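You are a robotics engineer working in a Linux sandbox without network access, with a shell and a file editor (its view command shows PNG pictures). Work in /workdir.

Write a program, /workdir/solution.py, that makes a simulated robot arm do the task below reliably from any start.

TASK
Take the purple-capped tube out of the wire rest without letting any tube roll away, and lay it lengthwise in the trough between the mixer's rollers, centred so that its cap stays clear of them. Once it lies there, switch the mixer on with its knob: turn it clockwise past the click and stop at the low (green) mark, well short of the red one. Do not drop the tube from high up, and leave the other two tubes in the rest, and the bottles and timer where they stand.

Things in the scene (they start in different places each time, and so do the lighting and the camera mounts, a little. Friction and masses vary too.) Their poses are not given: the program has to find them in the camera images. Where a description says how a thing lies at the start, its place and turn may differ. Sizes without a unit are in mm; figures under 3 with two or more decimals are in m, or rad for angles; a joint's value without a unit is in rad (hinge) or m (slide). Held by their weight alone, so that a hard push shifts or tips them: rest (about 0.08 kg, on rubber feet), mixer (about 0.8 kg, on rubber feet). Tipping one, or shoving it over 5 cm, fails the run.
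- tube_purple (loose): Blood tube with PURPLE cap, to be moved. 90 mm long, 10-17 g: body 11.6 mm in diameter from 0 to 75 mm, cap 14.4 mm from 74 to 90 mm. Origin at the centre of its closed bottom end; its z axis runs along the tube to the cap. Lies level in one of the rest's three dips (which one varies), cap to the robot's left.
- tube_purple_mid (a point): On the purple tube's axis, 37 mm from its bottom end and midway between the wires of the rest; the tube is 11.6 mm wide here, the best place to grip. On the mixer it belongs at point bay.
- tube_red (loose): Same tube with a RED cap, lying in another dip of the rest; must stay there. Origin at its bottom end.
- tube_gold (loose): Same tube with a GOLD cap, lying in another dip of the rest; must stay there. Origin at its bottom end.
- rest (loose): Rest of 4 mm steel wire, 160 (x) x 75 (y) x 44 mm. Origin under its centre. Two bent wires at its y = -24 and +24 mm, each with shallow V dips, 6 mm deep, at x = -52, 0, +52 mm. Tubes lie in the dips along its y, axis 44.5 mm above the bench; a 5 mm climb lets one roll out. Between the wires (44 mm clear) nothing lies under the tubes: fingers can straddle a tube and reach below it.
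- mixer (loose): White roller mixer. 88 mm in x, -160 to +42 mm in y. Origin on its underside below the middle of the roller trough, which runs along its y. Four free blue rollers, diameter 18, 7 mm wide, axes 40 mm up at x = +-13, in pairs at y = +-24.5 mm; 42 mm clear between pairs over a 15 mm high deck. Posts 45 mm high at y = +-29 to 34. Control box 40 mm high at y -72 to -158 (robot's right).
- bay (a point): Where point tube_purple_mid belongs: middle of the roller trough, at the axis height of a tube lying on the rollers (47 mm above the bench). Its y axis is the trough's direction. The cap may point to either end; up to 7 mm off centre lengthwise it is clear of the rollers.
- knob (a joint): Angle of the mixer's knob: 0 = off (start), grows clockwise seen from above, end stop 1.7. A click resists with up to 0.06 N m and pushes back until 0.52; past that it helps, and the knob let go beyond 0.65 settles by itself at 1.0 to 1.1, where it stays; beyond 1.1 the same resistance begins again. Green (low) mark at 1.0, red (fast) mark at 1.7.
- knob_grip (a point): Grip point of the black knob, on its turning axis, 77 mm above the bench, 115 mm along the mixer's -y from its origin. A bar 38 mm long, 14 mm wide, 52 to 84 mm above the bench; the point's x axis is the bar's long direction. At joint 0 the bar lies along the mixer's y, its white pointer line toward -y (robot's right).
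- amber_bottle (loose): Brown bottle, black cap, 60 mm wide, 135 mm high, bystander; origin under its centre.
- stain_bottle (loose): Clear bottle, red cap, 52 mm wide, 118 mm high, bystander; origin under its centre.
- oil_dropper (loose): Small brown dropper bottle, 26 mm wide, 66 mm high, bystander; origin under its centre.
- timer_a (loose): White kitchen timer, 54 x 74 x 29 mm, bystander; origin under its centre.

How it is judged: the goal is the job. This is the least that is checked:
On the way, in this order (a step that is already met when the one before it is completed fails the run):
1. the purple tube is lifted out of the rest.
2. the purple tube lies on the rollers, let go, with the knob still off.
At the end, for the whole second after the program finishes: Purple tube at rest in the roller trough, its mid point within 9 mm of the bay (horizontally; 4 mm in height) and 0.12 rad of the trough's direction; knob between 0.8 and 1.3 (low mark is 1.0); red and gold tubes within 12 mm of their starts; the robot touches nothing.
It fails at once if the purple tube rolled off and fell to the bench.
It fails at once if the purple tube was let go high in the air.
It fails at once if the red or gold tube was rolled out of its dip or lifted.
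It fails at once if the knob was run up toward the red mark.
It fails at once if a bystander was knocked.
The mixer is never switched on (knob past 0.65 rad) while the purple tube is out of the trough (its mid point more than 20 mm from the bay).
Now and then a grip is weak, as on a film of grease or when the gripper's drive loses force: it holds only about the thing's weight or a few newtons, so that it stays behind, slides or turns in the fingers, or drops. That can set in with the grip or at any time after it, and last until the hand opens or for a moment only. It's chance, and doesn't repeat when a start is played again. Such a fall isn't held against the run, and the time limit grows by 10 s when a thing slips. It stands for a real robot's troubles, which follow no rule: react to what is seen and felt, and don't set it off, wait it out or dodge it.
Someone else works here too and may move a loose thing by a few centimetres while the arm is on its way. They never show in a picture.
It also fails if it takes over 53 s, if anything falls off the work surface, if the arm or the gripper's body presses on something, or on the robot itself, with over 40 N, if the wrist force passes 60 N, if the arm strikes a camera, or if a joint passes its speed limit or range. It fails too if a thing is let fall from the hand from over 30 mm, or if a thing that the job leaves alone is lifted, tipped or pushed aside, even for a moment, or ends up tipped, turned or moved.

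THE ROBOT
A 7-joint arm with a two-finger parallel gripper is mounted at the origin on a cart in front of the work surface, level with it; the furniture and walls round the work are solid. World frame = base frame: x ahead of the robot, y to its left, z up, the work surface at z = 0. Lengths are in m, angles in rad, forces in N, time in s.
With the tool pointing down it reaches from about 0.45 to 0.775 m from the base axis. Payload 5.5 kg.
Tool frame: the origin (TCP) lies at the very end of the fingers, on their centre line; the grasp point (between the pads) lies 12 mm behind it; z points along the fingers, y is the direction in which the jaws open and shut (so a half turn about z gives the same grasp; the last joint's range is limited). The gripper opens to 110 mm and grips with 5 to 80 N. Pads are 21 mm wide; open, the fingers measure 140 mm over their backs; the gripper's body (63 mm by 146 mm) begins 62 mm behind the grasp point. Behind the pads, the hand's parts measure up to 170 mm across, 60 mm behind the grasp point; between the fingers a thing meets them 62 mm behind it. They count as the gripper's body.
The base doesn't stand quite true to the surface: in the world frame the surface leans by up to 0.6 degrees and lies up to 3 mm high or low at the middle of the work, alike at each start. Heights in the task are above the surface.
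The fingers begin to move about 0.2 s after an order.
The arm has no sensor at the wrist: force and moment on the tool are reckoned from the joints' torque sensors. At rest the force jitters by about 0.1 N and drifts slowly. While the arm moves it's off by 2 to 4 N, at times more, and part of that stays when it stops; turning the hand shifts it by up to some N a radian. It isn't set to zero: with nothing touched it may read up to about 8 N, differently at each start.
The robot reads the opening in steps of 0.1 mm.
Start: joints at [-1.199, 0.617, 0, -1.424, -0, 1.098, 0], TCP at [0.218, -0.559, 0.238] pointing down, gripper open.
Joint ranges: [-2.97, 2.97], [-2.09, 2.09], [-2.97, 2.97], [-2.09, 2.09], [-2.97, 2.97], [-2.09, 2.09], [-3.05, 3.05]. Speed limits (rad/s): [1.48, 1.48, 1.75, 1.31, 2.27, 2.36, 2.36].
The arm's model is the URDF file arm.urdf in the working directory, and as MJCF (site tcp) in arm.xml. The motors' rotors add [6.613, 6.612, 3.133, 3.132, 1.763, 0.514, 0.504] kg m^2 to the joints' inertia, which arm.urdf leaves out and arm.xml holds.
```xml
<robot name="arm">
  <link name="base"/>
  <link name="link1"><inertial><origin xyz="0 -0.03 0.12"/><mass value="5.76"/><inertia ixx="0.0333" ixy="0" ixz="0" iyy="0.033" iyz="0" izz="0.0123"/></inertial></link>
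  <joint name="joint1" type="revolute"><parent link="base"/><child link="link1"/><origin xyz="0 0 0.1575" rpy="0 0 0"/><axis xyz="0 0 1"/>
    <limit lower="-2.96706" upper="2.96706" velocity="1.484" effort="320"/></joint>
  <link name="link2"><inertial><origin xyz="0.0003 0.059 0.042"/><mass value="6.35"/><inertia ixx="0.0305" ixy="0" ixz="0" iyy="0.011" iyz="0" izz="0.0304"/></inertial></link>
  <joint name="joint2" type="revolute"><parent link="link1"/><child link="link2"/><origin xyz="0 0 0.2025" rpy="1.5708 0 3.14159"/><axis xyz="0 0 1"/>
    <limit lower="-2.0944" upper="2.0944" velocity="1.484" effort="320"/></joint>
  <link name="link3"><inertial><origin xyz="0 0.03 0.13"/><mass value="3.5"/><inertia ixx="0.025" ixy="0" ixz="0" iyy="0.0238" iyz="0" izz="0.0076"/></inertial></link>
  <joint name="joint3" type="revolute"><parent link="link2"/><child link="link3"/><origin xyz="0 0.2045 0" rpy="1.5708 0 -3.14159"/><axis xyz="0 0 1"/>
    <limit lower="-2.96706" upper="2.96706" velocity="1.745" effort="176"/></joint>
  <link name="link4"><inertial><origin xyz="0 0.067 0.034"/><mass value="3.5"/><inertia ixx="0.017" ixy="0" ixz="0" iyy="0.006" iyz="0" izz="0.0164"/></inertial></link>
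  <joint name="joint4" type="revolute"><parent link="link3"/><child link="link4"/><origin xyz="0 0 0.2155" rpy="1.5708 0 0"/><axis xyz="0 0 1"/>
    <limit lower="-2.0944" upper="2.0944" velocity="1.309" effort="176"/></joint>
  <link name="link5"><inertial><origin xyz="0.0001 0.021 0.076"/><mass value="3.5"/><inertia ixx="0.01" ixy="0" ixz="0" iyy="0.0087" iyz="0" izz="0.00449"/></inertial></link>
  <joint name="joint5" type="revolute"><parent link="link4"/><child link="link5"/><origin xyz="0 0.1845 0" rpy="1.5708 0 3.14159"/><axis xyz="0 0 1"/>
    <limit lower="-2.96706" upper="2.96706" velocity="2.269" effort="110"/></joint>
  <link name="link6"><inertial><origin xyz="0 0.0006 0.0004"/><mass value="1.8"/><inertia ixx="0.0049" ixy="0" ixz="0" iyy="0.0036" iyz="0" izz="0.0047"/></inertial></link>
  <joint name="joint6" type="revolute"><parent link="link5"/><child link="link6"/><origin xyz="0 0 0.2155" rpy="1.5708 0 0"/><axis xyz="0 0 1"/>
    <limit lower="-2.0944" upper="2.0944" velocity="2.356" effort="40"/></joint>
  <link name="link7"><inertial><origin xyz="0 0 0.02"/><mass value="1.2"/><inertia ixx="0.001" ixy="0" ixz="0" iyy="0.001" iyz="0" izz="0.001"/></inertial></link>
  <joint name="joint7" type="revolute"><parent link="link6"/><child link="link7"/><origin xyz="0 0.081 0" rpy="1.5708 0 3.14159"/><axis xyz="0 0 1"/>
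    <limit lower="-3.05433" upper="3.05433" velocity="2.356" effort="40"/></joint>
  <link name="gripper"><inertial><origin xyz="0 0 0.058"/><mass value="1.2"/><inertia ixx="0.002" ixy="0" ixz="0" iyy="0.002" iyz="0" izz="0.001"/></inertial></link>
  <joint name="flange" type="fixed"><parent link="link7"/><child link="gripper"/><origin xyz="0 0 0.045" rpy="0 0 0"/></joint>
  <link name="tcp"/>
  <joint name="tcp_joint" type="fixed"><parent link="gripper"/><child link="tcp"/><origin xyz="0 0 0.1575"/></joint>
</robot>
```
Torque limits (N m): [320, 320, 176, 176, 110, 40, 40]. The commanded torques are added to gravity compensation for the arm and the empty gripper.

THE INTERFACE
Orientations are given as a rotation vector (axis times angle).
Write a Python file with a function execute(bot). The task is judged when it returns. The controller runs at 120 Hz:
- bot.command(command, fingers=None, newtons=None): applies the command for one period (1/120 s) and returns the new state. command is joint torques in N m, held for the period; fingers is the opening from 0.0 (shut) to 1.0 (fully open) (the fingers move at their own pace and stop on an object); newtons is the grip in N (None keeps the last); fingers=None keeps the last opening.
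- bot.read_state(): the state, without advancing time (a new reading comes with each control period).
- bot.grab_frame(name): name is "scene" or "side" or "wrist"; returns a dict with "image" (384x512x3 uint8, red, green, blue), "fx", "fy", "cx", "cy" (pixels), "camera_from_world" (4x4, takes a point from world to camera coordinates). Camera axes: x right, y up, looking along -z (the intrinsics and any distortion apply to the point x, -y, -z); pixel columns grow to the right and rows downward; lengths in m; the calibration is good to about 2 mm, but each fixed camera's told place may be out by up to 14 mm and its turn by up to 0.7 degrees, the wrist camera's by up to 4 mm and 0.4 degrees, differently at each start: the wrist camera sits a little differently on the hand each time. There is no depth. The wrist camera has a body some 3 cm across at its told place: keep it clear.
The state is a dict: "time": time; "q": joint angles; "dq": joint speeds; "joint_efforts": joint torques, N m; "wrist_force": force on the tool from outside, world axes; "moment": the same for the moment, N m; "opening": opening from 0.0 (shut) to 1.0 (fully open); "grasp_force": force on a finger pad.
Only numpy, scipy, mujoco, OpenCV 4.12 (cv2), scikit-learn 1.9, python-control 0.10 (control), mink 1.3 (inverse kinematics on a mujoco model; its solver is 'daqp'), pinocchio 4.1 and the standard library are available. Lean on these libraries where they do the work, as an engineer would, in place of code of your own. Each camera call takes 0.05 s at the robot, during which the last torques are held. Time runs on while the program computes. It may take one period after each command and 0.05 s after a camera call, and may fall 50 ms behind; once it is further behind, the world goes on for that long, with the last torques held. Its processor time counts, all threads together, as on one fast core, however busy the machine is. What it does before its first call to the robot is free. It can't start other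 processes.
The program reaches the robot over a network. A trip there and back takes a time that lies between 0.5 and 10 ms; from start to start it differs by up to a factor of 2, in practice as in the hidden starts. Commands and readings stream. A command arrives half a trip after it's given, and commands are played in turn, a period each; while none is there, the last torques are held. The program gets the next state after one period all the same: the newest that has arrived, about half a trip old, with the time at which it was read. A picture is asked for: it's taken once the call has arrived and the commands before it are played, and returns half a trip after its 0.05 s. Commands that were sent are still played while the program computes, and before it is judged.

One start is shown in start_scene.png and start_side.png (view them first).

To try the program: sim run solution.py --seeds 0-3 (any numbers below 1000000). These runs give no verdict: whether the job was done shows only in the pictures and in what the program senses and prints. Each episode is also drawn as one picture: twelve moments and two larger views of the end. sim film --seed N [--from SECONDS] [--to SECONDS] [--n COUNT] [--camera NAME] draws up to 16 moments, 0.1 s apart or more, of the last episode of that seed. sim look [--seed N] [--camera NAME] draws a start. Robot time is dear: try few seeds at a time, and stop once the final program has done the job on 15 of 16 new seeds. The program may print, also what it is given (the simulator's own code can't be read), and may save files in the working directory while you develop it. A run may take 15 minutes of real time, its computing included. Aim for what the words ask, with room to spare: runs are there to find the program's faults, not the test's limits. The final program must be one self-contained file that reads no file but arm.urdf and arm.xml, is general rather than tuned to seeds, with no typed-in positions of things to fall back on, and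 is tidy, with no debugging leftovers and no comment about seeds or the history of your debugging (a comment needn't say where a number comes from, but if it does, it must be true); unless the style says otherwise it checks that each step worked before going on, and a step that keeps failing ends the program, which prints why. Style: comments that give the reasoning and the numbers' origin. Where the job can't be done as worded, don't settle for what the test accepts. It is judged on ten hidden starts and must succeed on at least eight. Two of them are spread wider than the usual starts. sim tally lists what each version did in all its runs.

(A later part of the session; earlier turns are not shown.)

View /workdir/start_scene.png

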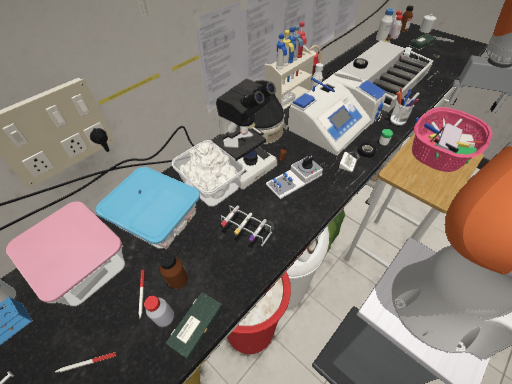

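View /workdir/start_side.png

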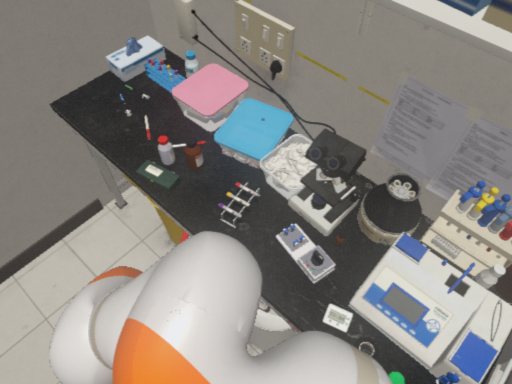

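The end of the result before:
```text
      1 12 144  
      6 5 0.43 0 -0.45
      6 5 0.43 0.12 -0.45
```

```bash
cd /workdir; sed -i 's/0.75<s.st\[.time.\]-s.t0<1.0/1.55<s.st["time"]-s.t0<1.7/' hookA.py; cat solution.py tail.py hookA.py > devA.py; sim run devA.py --seeds 9,17,13 | grep -v 'held\|bottles\|drawn'
```

```text
seed 9: ran (33.33 s)
  peaks (forces smoothed over 0.04 s; joint_speed as a share of its limit): {'wrist_N': 6.94, 'joint_speed': 0.7}; upsets: ['mixer was moved 22 mm at 11.3 s']
  printed:
    tag 23489816
       tube [0.6125 0.3091 0.0456] [-0.228  0.974  0.   ] mixer [ 0.5478 -0.0893 -0.003 ] 0.12 cal [ 0.8 -0.1 -1.1 -0.8]
      9.7 s  tube lifted
       pitch/lean 0.00 -0.00
     12.7 s  move_tube: the tube slipped out of the fingers
       tube [0.5848 0.0537 0.0082] [-0.205  0.979  0.   ] mixer [ 0.5285 -0.1001 -0.0025] 0.121 cal [ 0.8 -0.1 -1.1 -0.8]
     21.1 s  tube lifted
       pitch/lean 0.00 -0.00
     24.1 s  tube laid on the rollers
     25.5 s  tube +0.1 mm across and +0.8 mm along the trough, skew +0.009 rad
     30.6 s  knob at 1.04 rad
     31.8 s  tube +0.0 mm across and +0.7 mm along the trough, skew +0.007 rad
     31.8 s  done
seed 17: ran (33.31 s)
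  peaks (forces smoothed over 0.04 s; joint_speed as a share of its limit): {'wrist_N': 8.01, 'joint_speed': 0.7}
  printed:
    tag 23489815
       tube [0.4804 0.337  0.0453] [-0.36   0.933  0.   ] mixer [ 0.4704 -0.0714 -0.0014] 0.065 cal [-1.4 -1.9 -3.2  2.3]
      9.7 s  tube lifted
       pitch/lean 0.00 -0.00
     12.8 s  move_tube: the tube slipped out of the fingers
       tube [0.4995 0.0827 0.0072] [-0.246  0.969  0.   ] mixer [ 0.4704 -0.0713 -0.0012] 0.066 cal [-1.4 -1.9 -3.2  2.3]
     21.0 s  tube lifted
       pitch/lean 0.00 -0.00
     24.1 s  tube laid on the rollers
     25.5 s  tube -0.2 mm across and +0.4 mm along the trough, skew +0.002 rad
     30.6 s  knob at 1.04 rad
     31.8 s  tube -0.2 mm across and +0.4 mm along the trough, skew +0.000 rad
     31.8 s  done
seed 13: ran (32.03 s)
  peaks (forces smoothed over 0.04 s; joint_speed as a share of its limit): {'wrist_N': 11.29, 'joint_speed': 0.7}; upsets: ['mixer was moved 32 mm at 5.4 s']
  printed:
    tag 23489735
       tube [0.5594 0.3165 0.0455] [0.125 0.992 0.   ] mixer [ 0.4971  0.0115 -0.0032] 0.191 cal [ 1.3  0.2 -1.9  0.9]
      9.6 s  tube lifted
       pitch/lean 0.00 -0.00
     12.0 s  move_tube: the tube slipped out of the fingers
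       tube [0.6384 0.0282 0.0075] [0.133 0.991 0.   ] mixer [ 0.4788 -0.0146 -0.001 ] 0.192 cal [ 1.3  0.2 -1.9  0.9]
     19.5 s  tube lifted
       pitch/lean 0.00 -0.00
     22.8 s  tube laid on the rollers
     24.2 s  tube -0.3 mm across and -1.0 mm along the trough, skew -0.003 rad
     29.3 s  knob at 1.04 rad
     30.5 s  tube -0.3 mm across and -0.6 mm along the trough, skew -0.000 rad
     30.5 s  done
3 run
```

```bash
cd /workdir; sim run solution.py --seeds 100-107 | tee f1.txt | grep -v 'printed'
```

```text
seed 100: ran (21.93 s)
  peaks (forces smoothed over 0.04 s; joint_speed as a share of its limit): {'wrist_N': 7.89, 'joint_speed': 0.7}
      9.1 s  tube lifted
     12.7 s  tube laid on the rollers
     14.1 s  tube -0.1 mm across and -0.1 mm along the trough, skew -0.001 rad
     19.3 s  knob at 1.02 rad
     20.4 s  tube -0.2 mm across and -0.2 mm along the trough, skew -0.002 rad
     20.4 s  done
seed 101: ran (24.04 s)
  peaks (forces smoothed over 0.04 s; joint_speed as a share of its limit): {'wrist_N': 8.23, 'joint_speed': 0.7}
      9.9 s  tube lifted
     14.8 s  tube laid on the rollers
     16.2 s  tube -0.2 mm across and -0.5 mm along the trough, skew +0.002 rad
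     21.4 s  knob at 1.04 rad
     22.6 s  tube -0.3 mm across and -0.7 mm along the trough, skew +0.000 rad
     22.6 s  done
seed 102: ran (23.52 s)
  peaks (forces smoothed over 0.04 s; joint_speed as a share of its limit): {'wrist_N': 8.75, 'joint_speed': 0.7}; upsets: ['mixer was moved 26 mm at 10.2 s']
      9.7 s  tube lifted
     14.3 s  tube laid on the rollers
     15.6 s  tube -0.2 mm across and +0.2 mm along the trough, skew +0.002 rad
     20.8 s  knob at 1.03 rad
     22.0 s  tube -0.1 mm across and +0.0 mm along the trough, skew +0.002 rad
     22.0 s  done
seed 103: ran (21.92 s)
  peaks (forces smoothed over 0.04 s; joint_speed as a share of its limit): {'wrist_N': 9.27, 'joint_speed': 0.7}; upsets: ['mixer was moved 18 mm at 4.5 s']
      8.8 s  tube lifted
     12.7 s  tube laid on the rollers
     14.1 s  tube -0.3 mm across and -0.5 mm along the trough, skew +0.000 rad
     19.2 s  knob at 1.04 rad
     20.4 s  tube -0.3 mm across and -0.5 mm along the trough, skew -0.001 rad
     20.4 s  done
seed 104: ran (22.42 s)
  peaks (forces smoothed over 0.04 s; joint_speed as a share of its limit): {'wrist_N': 7.15, 'joint_speed': 0.7}
      8.8 s  tube lifted
     13.2 s  tube laid on the rollers
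     14.5 s  tube -0.2 mm across and -1.0 mm along the trough, skew -0.000 rad
     19.7 s  knob at 1.04 rad
     20.9 s  tube -0.3 mm across and -0.9 mm along the trough, skew -0.001 rad
     20.9 s  done
seed 105: ran (23.59 s)
  peaks (forces smoothed over 0.04 s; joint_speed as a share of its limit): {'wrist_N': 7.45, 'joint_speed': 0.7}; upsets: ['mixer was moved 29 mm at 11.1 s']
      9.7 s  tube lifted
     14.4 s  tube laid on the rollers
     15.7 s  tube -0.3 mm across and +0.7 mm along the trough, skew -0.000 rad
     20.9 s  knob at 1.03 rad
     22.1 s  tube -0.4 mm across and +0.8 mm along the trough, skew +0.001 rad
     22.1 s  done
seed 106: ran (23.02 s)
  peaks (forces smoothed over 0.04 s; joint_speed as a share of its limit): {'wrist_N': 8.03, 'joint_speed': 0.7}
      9.7 s  tube lifted
     13.8 s  tube laid on the rollers
     15.2 s  tube -0.5 mm across and -0.2 mm along the trough, skew -0.008 rad
     20.4 s  knob at 1.04 rad
     21.5 s  tube -0.6 mm across and -0.2 mm along the trough, skew -0.004 rad
     21.5 s  done
seed 107: ran (23.23 s)
  peaks (forces smoothed over 0.04 s; joint_speed as a share of its limit): {'wrist_N': 8.97, 'joint_speed': 0.7}
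      9.7 s  tube lifted
     14.0 s  tube laid on the rollers
     15.4 s  tube -0.0 mm across and +0.5 mm along the trough, skew +0.003 rad
     20.6 s  knob at 1.04 rad
     21.7 s  tube -0.1 mm across and +0.5 mm along the trough, skew +0.002 rad
     21.7 s  done
seed 100 drawn, picture: /workdir/pics/film_42_100.png
seed 101 drawn, picture: /workdir/pics/film_42_101.png
seed 102 drawn, picture: /workdir/pics/film_42_102.png
seed 103 drawn, picture: /workdir/pics/film_42_103.png
seed 104 drawn, picture: /workdir/pics/film_42_104.png
seed 105 drawn, picture: /workdir/pics/film_42_105.png
seed 106 drawn, picture: /workdir/pics/film_42_106.png
seed 107 drawn, picture: /workdir/pics/film_42_107.png
8 run
```

```bash
cd /workdir; sim run solution.py --seeds 108-115 | tee f2.txt | grep -v 'printed\|drawn'; python - <<'E'
import cv2,glob,numpy as np
ims=[cv2.imread(glob.glob(f'pics/film_*_{s}.png')[0]) for s in range(100,116)]
o=[]
for s,i in zip(range(100,116),ims):
    c=cv2.resize(i[675:,600:][40:380,100:480],None,fx=1.3,fy=1.3,interpolation=cv2.INTER_CUBIC);cv2.putText(c,str(s),(5,25),0,.8,(0,255,255),2);o.append(c)
cv2.imwrite('m.png',np.vstack([np.hstack(o[k:k+4]) for k in range(0,16,4)]))
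o=[cv2.resize(i[675:,:600],None,fx=.75,fy=.75) for i in ims]
cv2.imwrite('m1.png',np.vstack([np.hstack(o[k:k+4]) for k in range(0,16,4)]))
o=[np.hstack([cv2.resize(i[0:225,0:300][70:210,70:230],None,fx=1.6,fy=1.6,interpolation=cv2.INTER_CUBIC),cv2.resize(i[450:675,900:1200][70:210,70:230],None,fx=1.6,fy=1.6,interpolation=cv2.INTER_CUBIC)]) for i in ims]
cv2.imwrite('m2.png',np.vstack([np.hstack(o[k:k+4]) for k in range(0,16,4)]))
E
```

View /workdir/m1.png

View /workdir/m2.png

```text
seed 108: ran (22.45 s)
  peaks (forces smoothed over 0.04 s; joint_speed as a share of its limit): {'wrist_N': 7.68, 'joint_speed': 0.7}; upsets: ['mixer was moved 27 mm at 5.3 s']
      9.7 s  tube lifted
     13.3 s  tube laid on the rollers
     14.6 s  tube -0.2 mm across and -0.4 mm along the trough, skew -0.001 rad
     19.8 s  knob at 1.04 rad
     21.0 s  tube -0.2 mm across and -0.5 mm along the trough, skew +0.003 rad
     21.0 s  done
seed 109: ran (23.89 s)
  peaks (forces smoothed over 0.04 s; joint_speed as a share of its limit): {'wrist_N': 5.86, 'joint_speed': 0.7}
      9.7 s  tube lifted
     14.7 s  tube laid on the rollers
     16.0 s  tube -0.3 mm across and -0.1 mm along the trough, skew +0.001 rad
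     21.2 s  knob at 1.03 rad
     22.4 s  tube -0.4 mm across and -0.2 mm along the trough, skew -0.002 rad
     22.4 s  done
seed 110: ran (21.27 s)
  peaks (forces smoothed over 0.04 s; joint_speed as a share of its limit): {'wrist_N': 7.49, 'joint_speed': 0.7}
      8.6 s  tube lifted
     12.1 s  tube laid on the rollers
     13.5 s  tube -0.1 mm across and +0.1 mm along the trough, skew +0.002 rad
     18.6 s  knob at 1.03 rad
     19.8 s  tube -0.0 mm across and +0.1 mm along the trough, skew +0.004 rad
     19.8 s  done
seed 111: ran (21.29 s)
  peaks (forces smoothed over 0.04 s; joint_speed as a share of its limit): {'wrist_N': 7.36, 'joint_speed': 0.7}
      8.7 s  tube lifted
     12.1 s  tube laid on the rollers
     13.4 s  tube -0.3 mm across and -0.7 mm along the trough, skew -0.002 rad
     18.6 s  knob at 1.03 rad
     19.8 s  tube -0.3 mm across and -0.8 mm along the trough, skew -0.002 rad
     19.8 s  done
seed 112: ran (22.99 s)
  peaks (forces smoothed over 0.04 s; joint_speed as a share of its limit): {'wrist_N': 7.52, 'joint_speed': 0.7}
      9.7 s  tube lifted
     13.8 s  tube laid on the rollers
     15.1 s  tube -0.4 mm across and +0.3 mm along the trough, skew +0.000 rad
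     20.3 s  knob at 1.04 rad
     21.5 s  tube -0.4 mm across and +0.4 mm along the trough, skew +0.003 rad
     21.5 s  done
seed 113: ran (23.17 s)
  peaks (forces smoothed over 0.04 s; joint_speed as a share of its limit): {'wrist_N': 8.37, 'joint_speed': 0.7}
      9.7 s  tube lifted
     13.9 s  tube laid on the rollers
     15.3 s  tube -0.4 mm across and +0.6 mm along the trough, skew -0.001 rad
     20.4 s  knob at 1.04 rad
     21.7 s  tube -0.4 mm across and +0.4 mm along the trough, skew +0.001 rad
     21.7 s  done
seed 114: ran (21.58 s)
  peaks (forces smoothed over 0.04 s; joint_speed as a share of its limit): {'wrist_N': 8.41, 'joint_speed': 0.7}
      8.7 s  tube lifted
     12.4 s  tube laid on the rollers
     13.7 s  tube -0.3 mm across and +0.6 mm along the trough, skew -0.001 rad
     18.9 s  knob at 1.04 rad
     20.1 s  tube -0.2 mm across and +0.3 mm along the trough, skew -0.000 rad
     20.1 s  done
seed 115: ran (22.14 s)
  peaks (forces smoothed over 0.04 s; joint_speed as a share of its limit): {'wrist_N': 8.68, 'joint_speed': 0.7}
      8.8 s  tube lifted
     12.9 s  tube laid on the rollers
     14.3 s  tube -0.3 mm across and +0.8 mm along the trough, skew -0.001 rad
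     19.4 s  knob at 1.04 rad
     20.6 s  tube -0.3 mm across and +1.0 mm along the trough, skew -0.002 rad
     20.6 s  done
8 run
```

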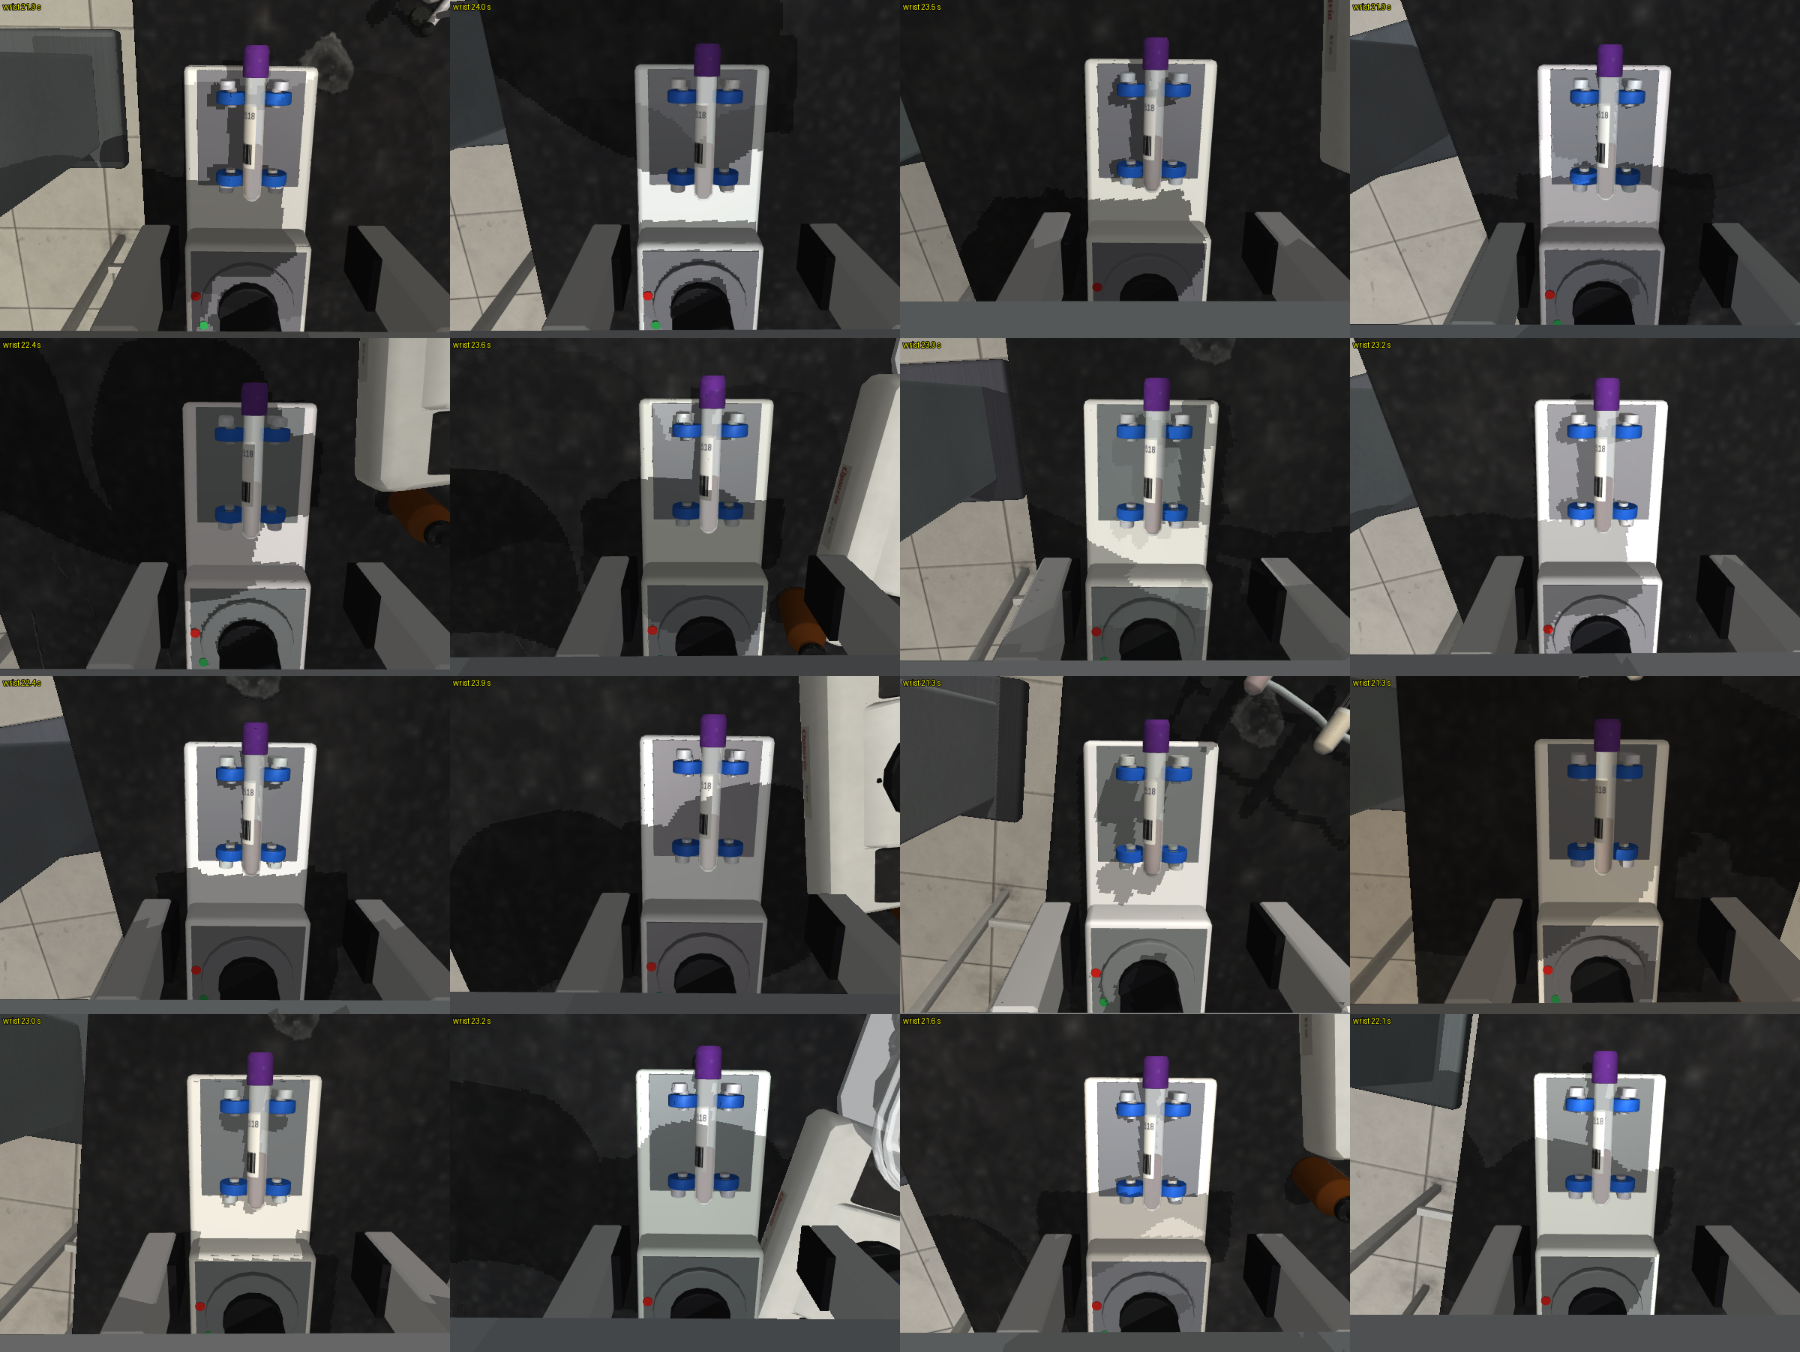

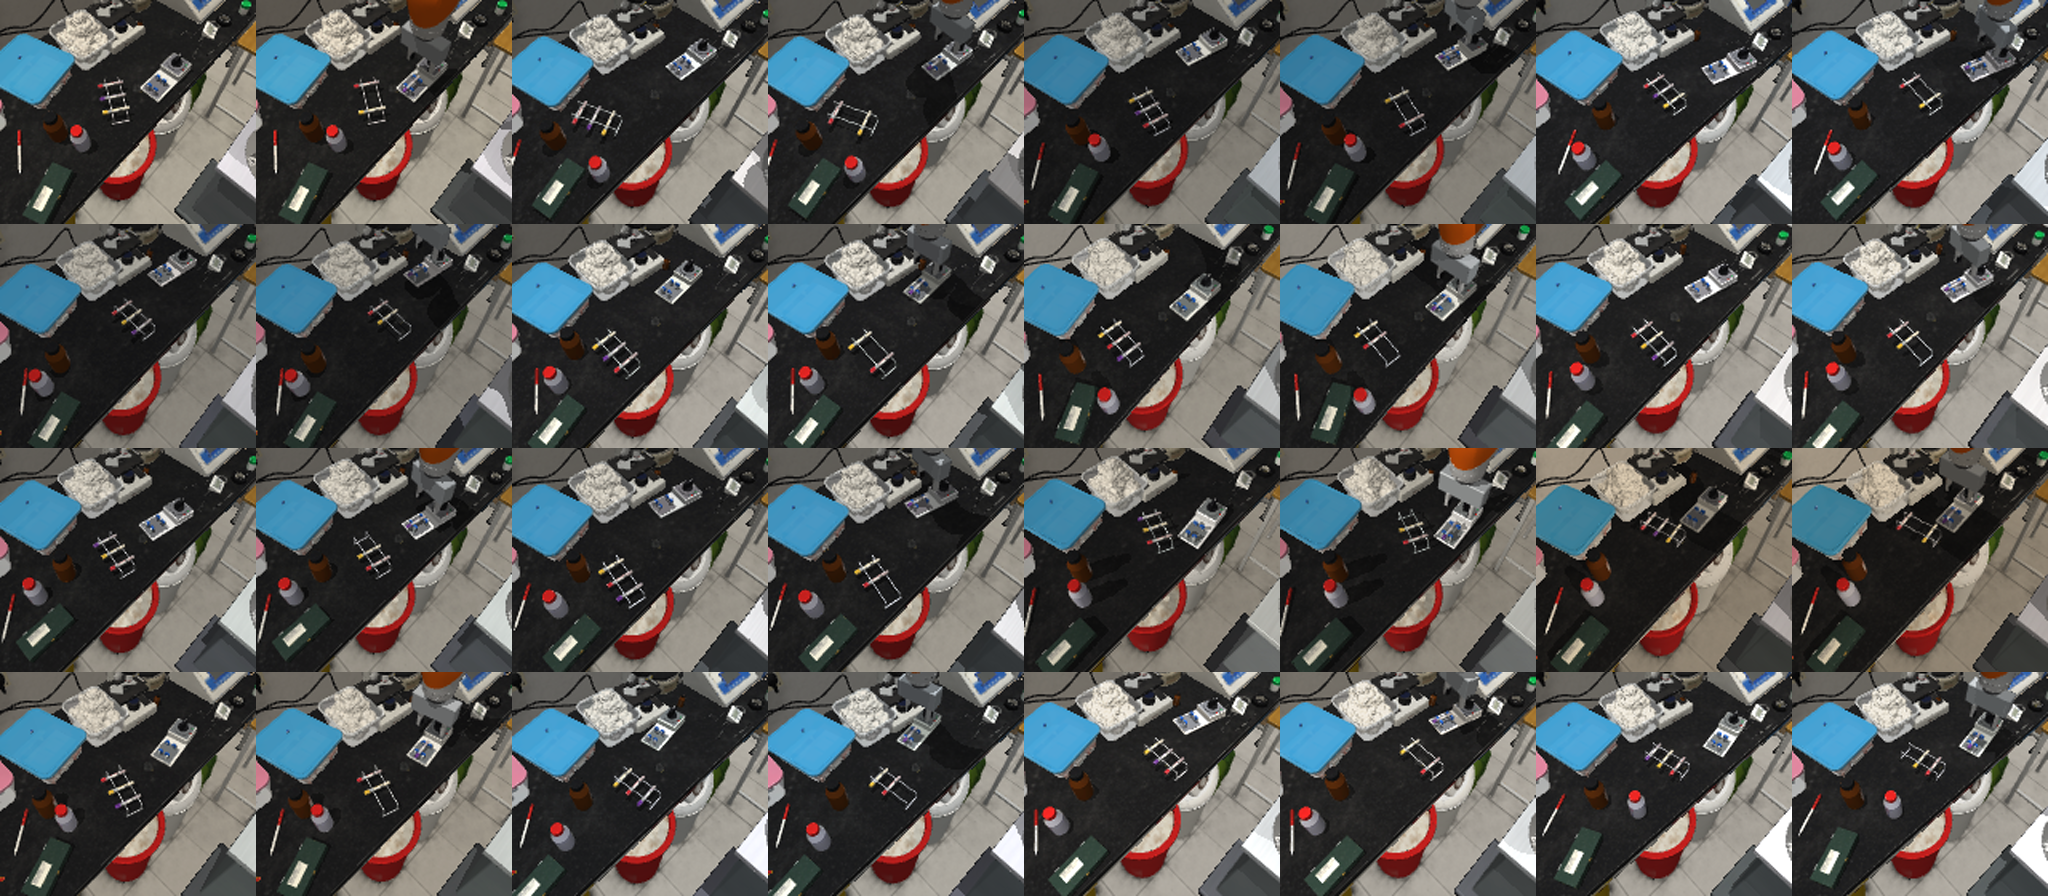

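```bash
cd /workdir; sim tally | tail -40; python - <<'E'
import re,ast
s=open('solution.py').read()
names=set(re.findall(r'^([A-Z_]{3,})\b',s,re.M))|set(re.findall(r'def (\w+)',s))
print('unused:',[n for n in names if len(re.findall(r'\b'+n+r'\b',s))<2]); print(re.findall(r'(?i)seed|pickle|debug|open\(',s), len(s.splitlines()))
E
mkdir -p dev; mv dev*.py hook*.py p0.py p1.py p2.py off*.py fit*.py tri.py ikt.py stress.py sheet.py show.py tail.py arm_dev.py f1.txt f2.txt m*.png data dev/; ls
```

```text
versions 1-4: 11 runs
version 5, p2.py: 1 runs, on seeds 8; peak wrist force 4 N, highest fall 0 mm, largest shift of a thing to be left alone 1 mm
version 6, dev.py: 4 runs, on seeds 5,7-9; peak wrist force 9 N, highest fall 3 mm, largest shift of a thing to be left alone 1 mm
version 7, devA.py: 1 runs, on seeds 3; peak wrist force 6 N, highest fall 51 mm, largest shift of a thing to be left alone 1 mm
version 8, devC.py: 1 runs, on seeds 4; peak wrist force 6 N, highest fall 18 mm, largest shift of a thing to be left alone 1 mm
version 9, devC.py: 1 runs, on seeds 4; peak wrist force 6 N, highest fall 25 mm, largest shift of a thing to be left alone 8 mm
version 10, devB.py: 1 runs, on seeds 6; peak wrist force 30 N, highest fall 24 mm, largest shift of a thing to be left alone 1 mm
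version 11, devA.py: 1 runs, on seeds 9; peak wrist force 4 N, highest fall 59 mm, largest shift of a thing to be left alone 1 mm
version 12, dev.py: 8 runs, on seeds 10-17; peak wrist force 10 N, highest fall 1 mm, largest shift of a thing to be left alone 1 mm
version 13, devD.py: 1 runs, on seeds 11; peak wrist force 4 N, highest fall 2 mm, largest shift of a thing to be left alone 0 mm
version 14, devE.py: 1 runs, on seeds 14; peak wrist force 7 N, highest fall 0 mm, largest shift of a thing to be left alone 1 mm
version 15, devA.py: 3 runs, on seeds 9,13,17; peak wrist force 11 N, highest fall 65 mm, largest shift of a thing to be left alone 1 mm
version 16, solution.py as it stands: 16 runs, on seeds 100-115; peak wrist force 9 N, highest fall 0 mm, largest shift of a thing to be left alone 1 mm
unused: ['execute']
[] 1039
arm.urdf
arm.xml
dev
pics
solution.py
start_scene.png
start_side.png
```

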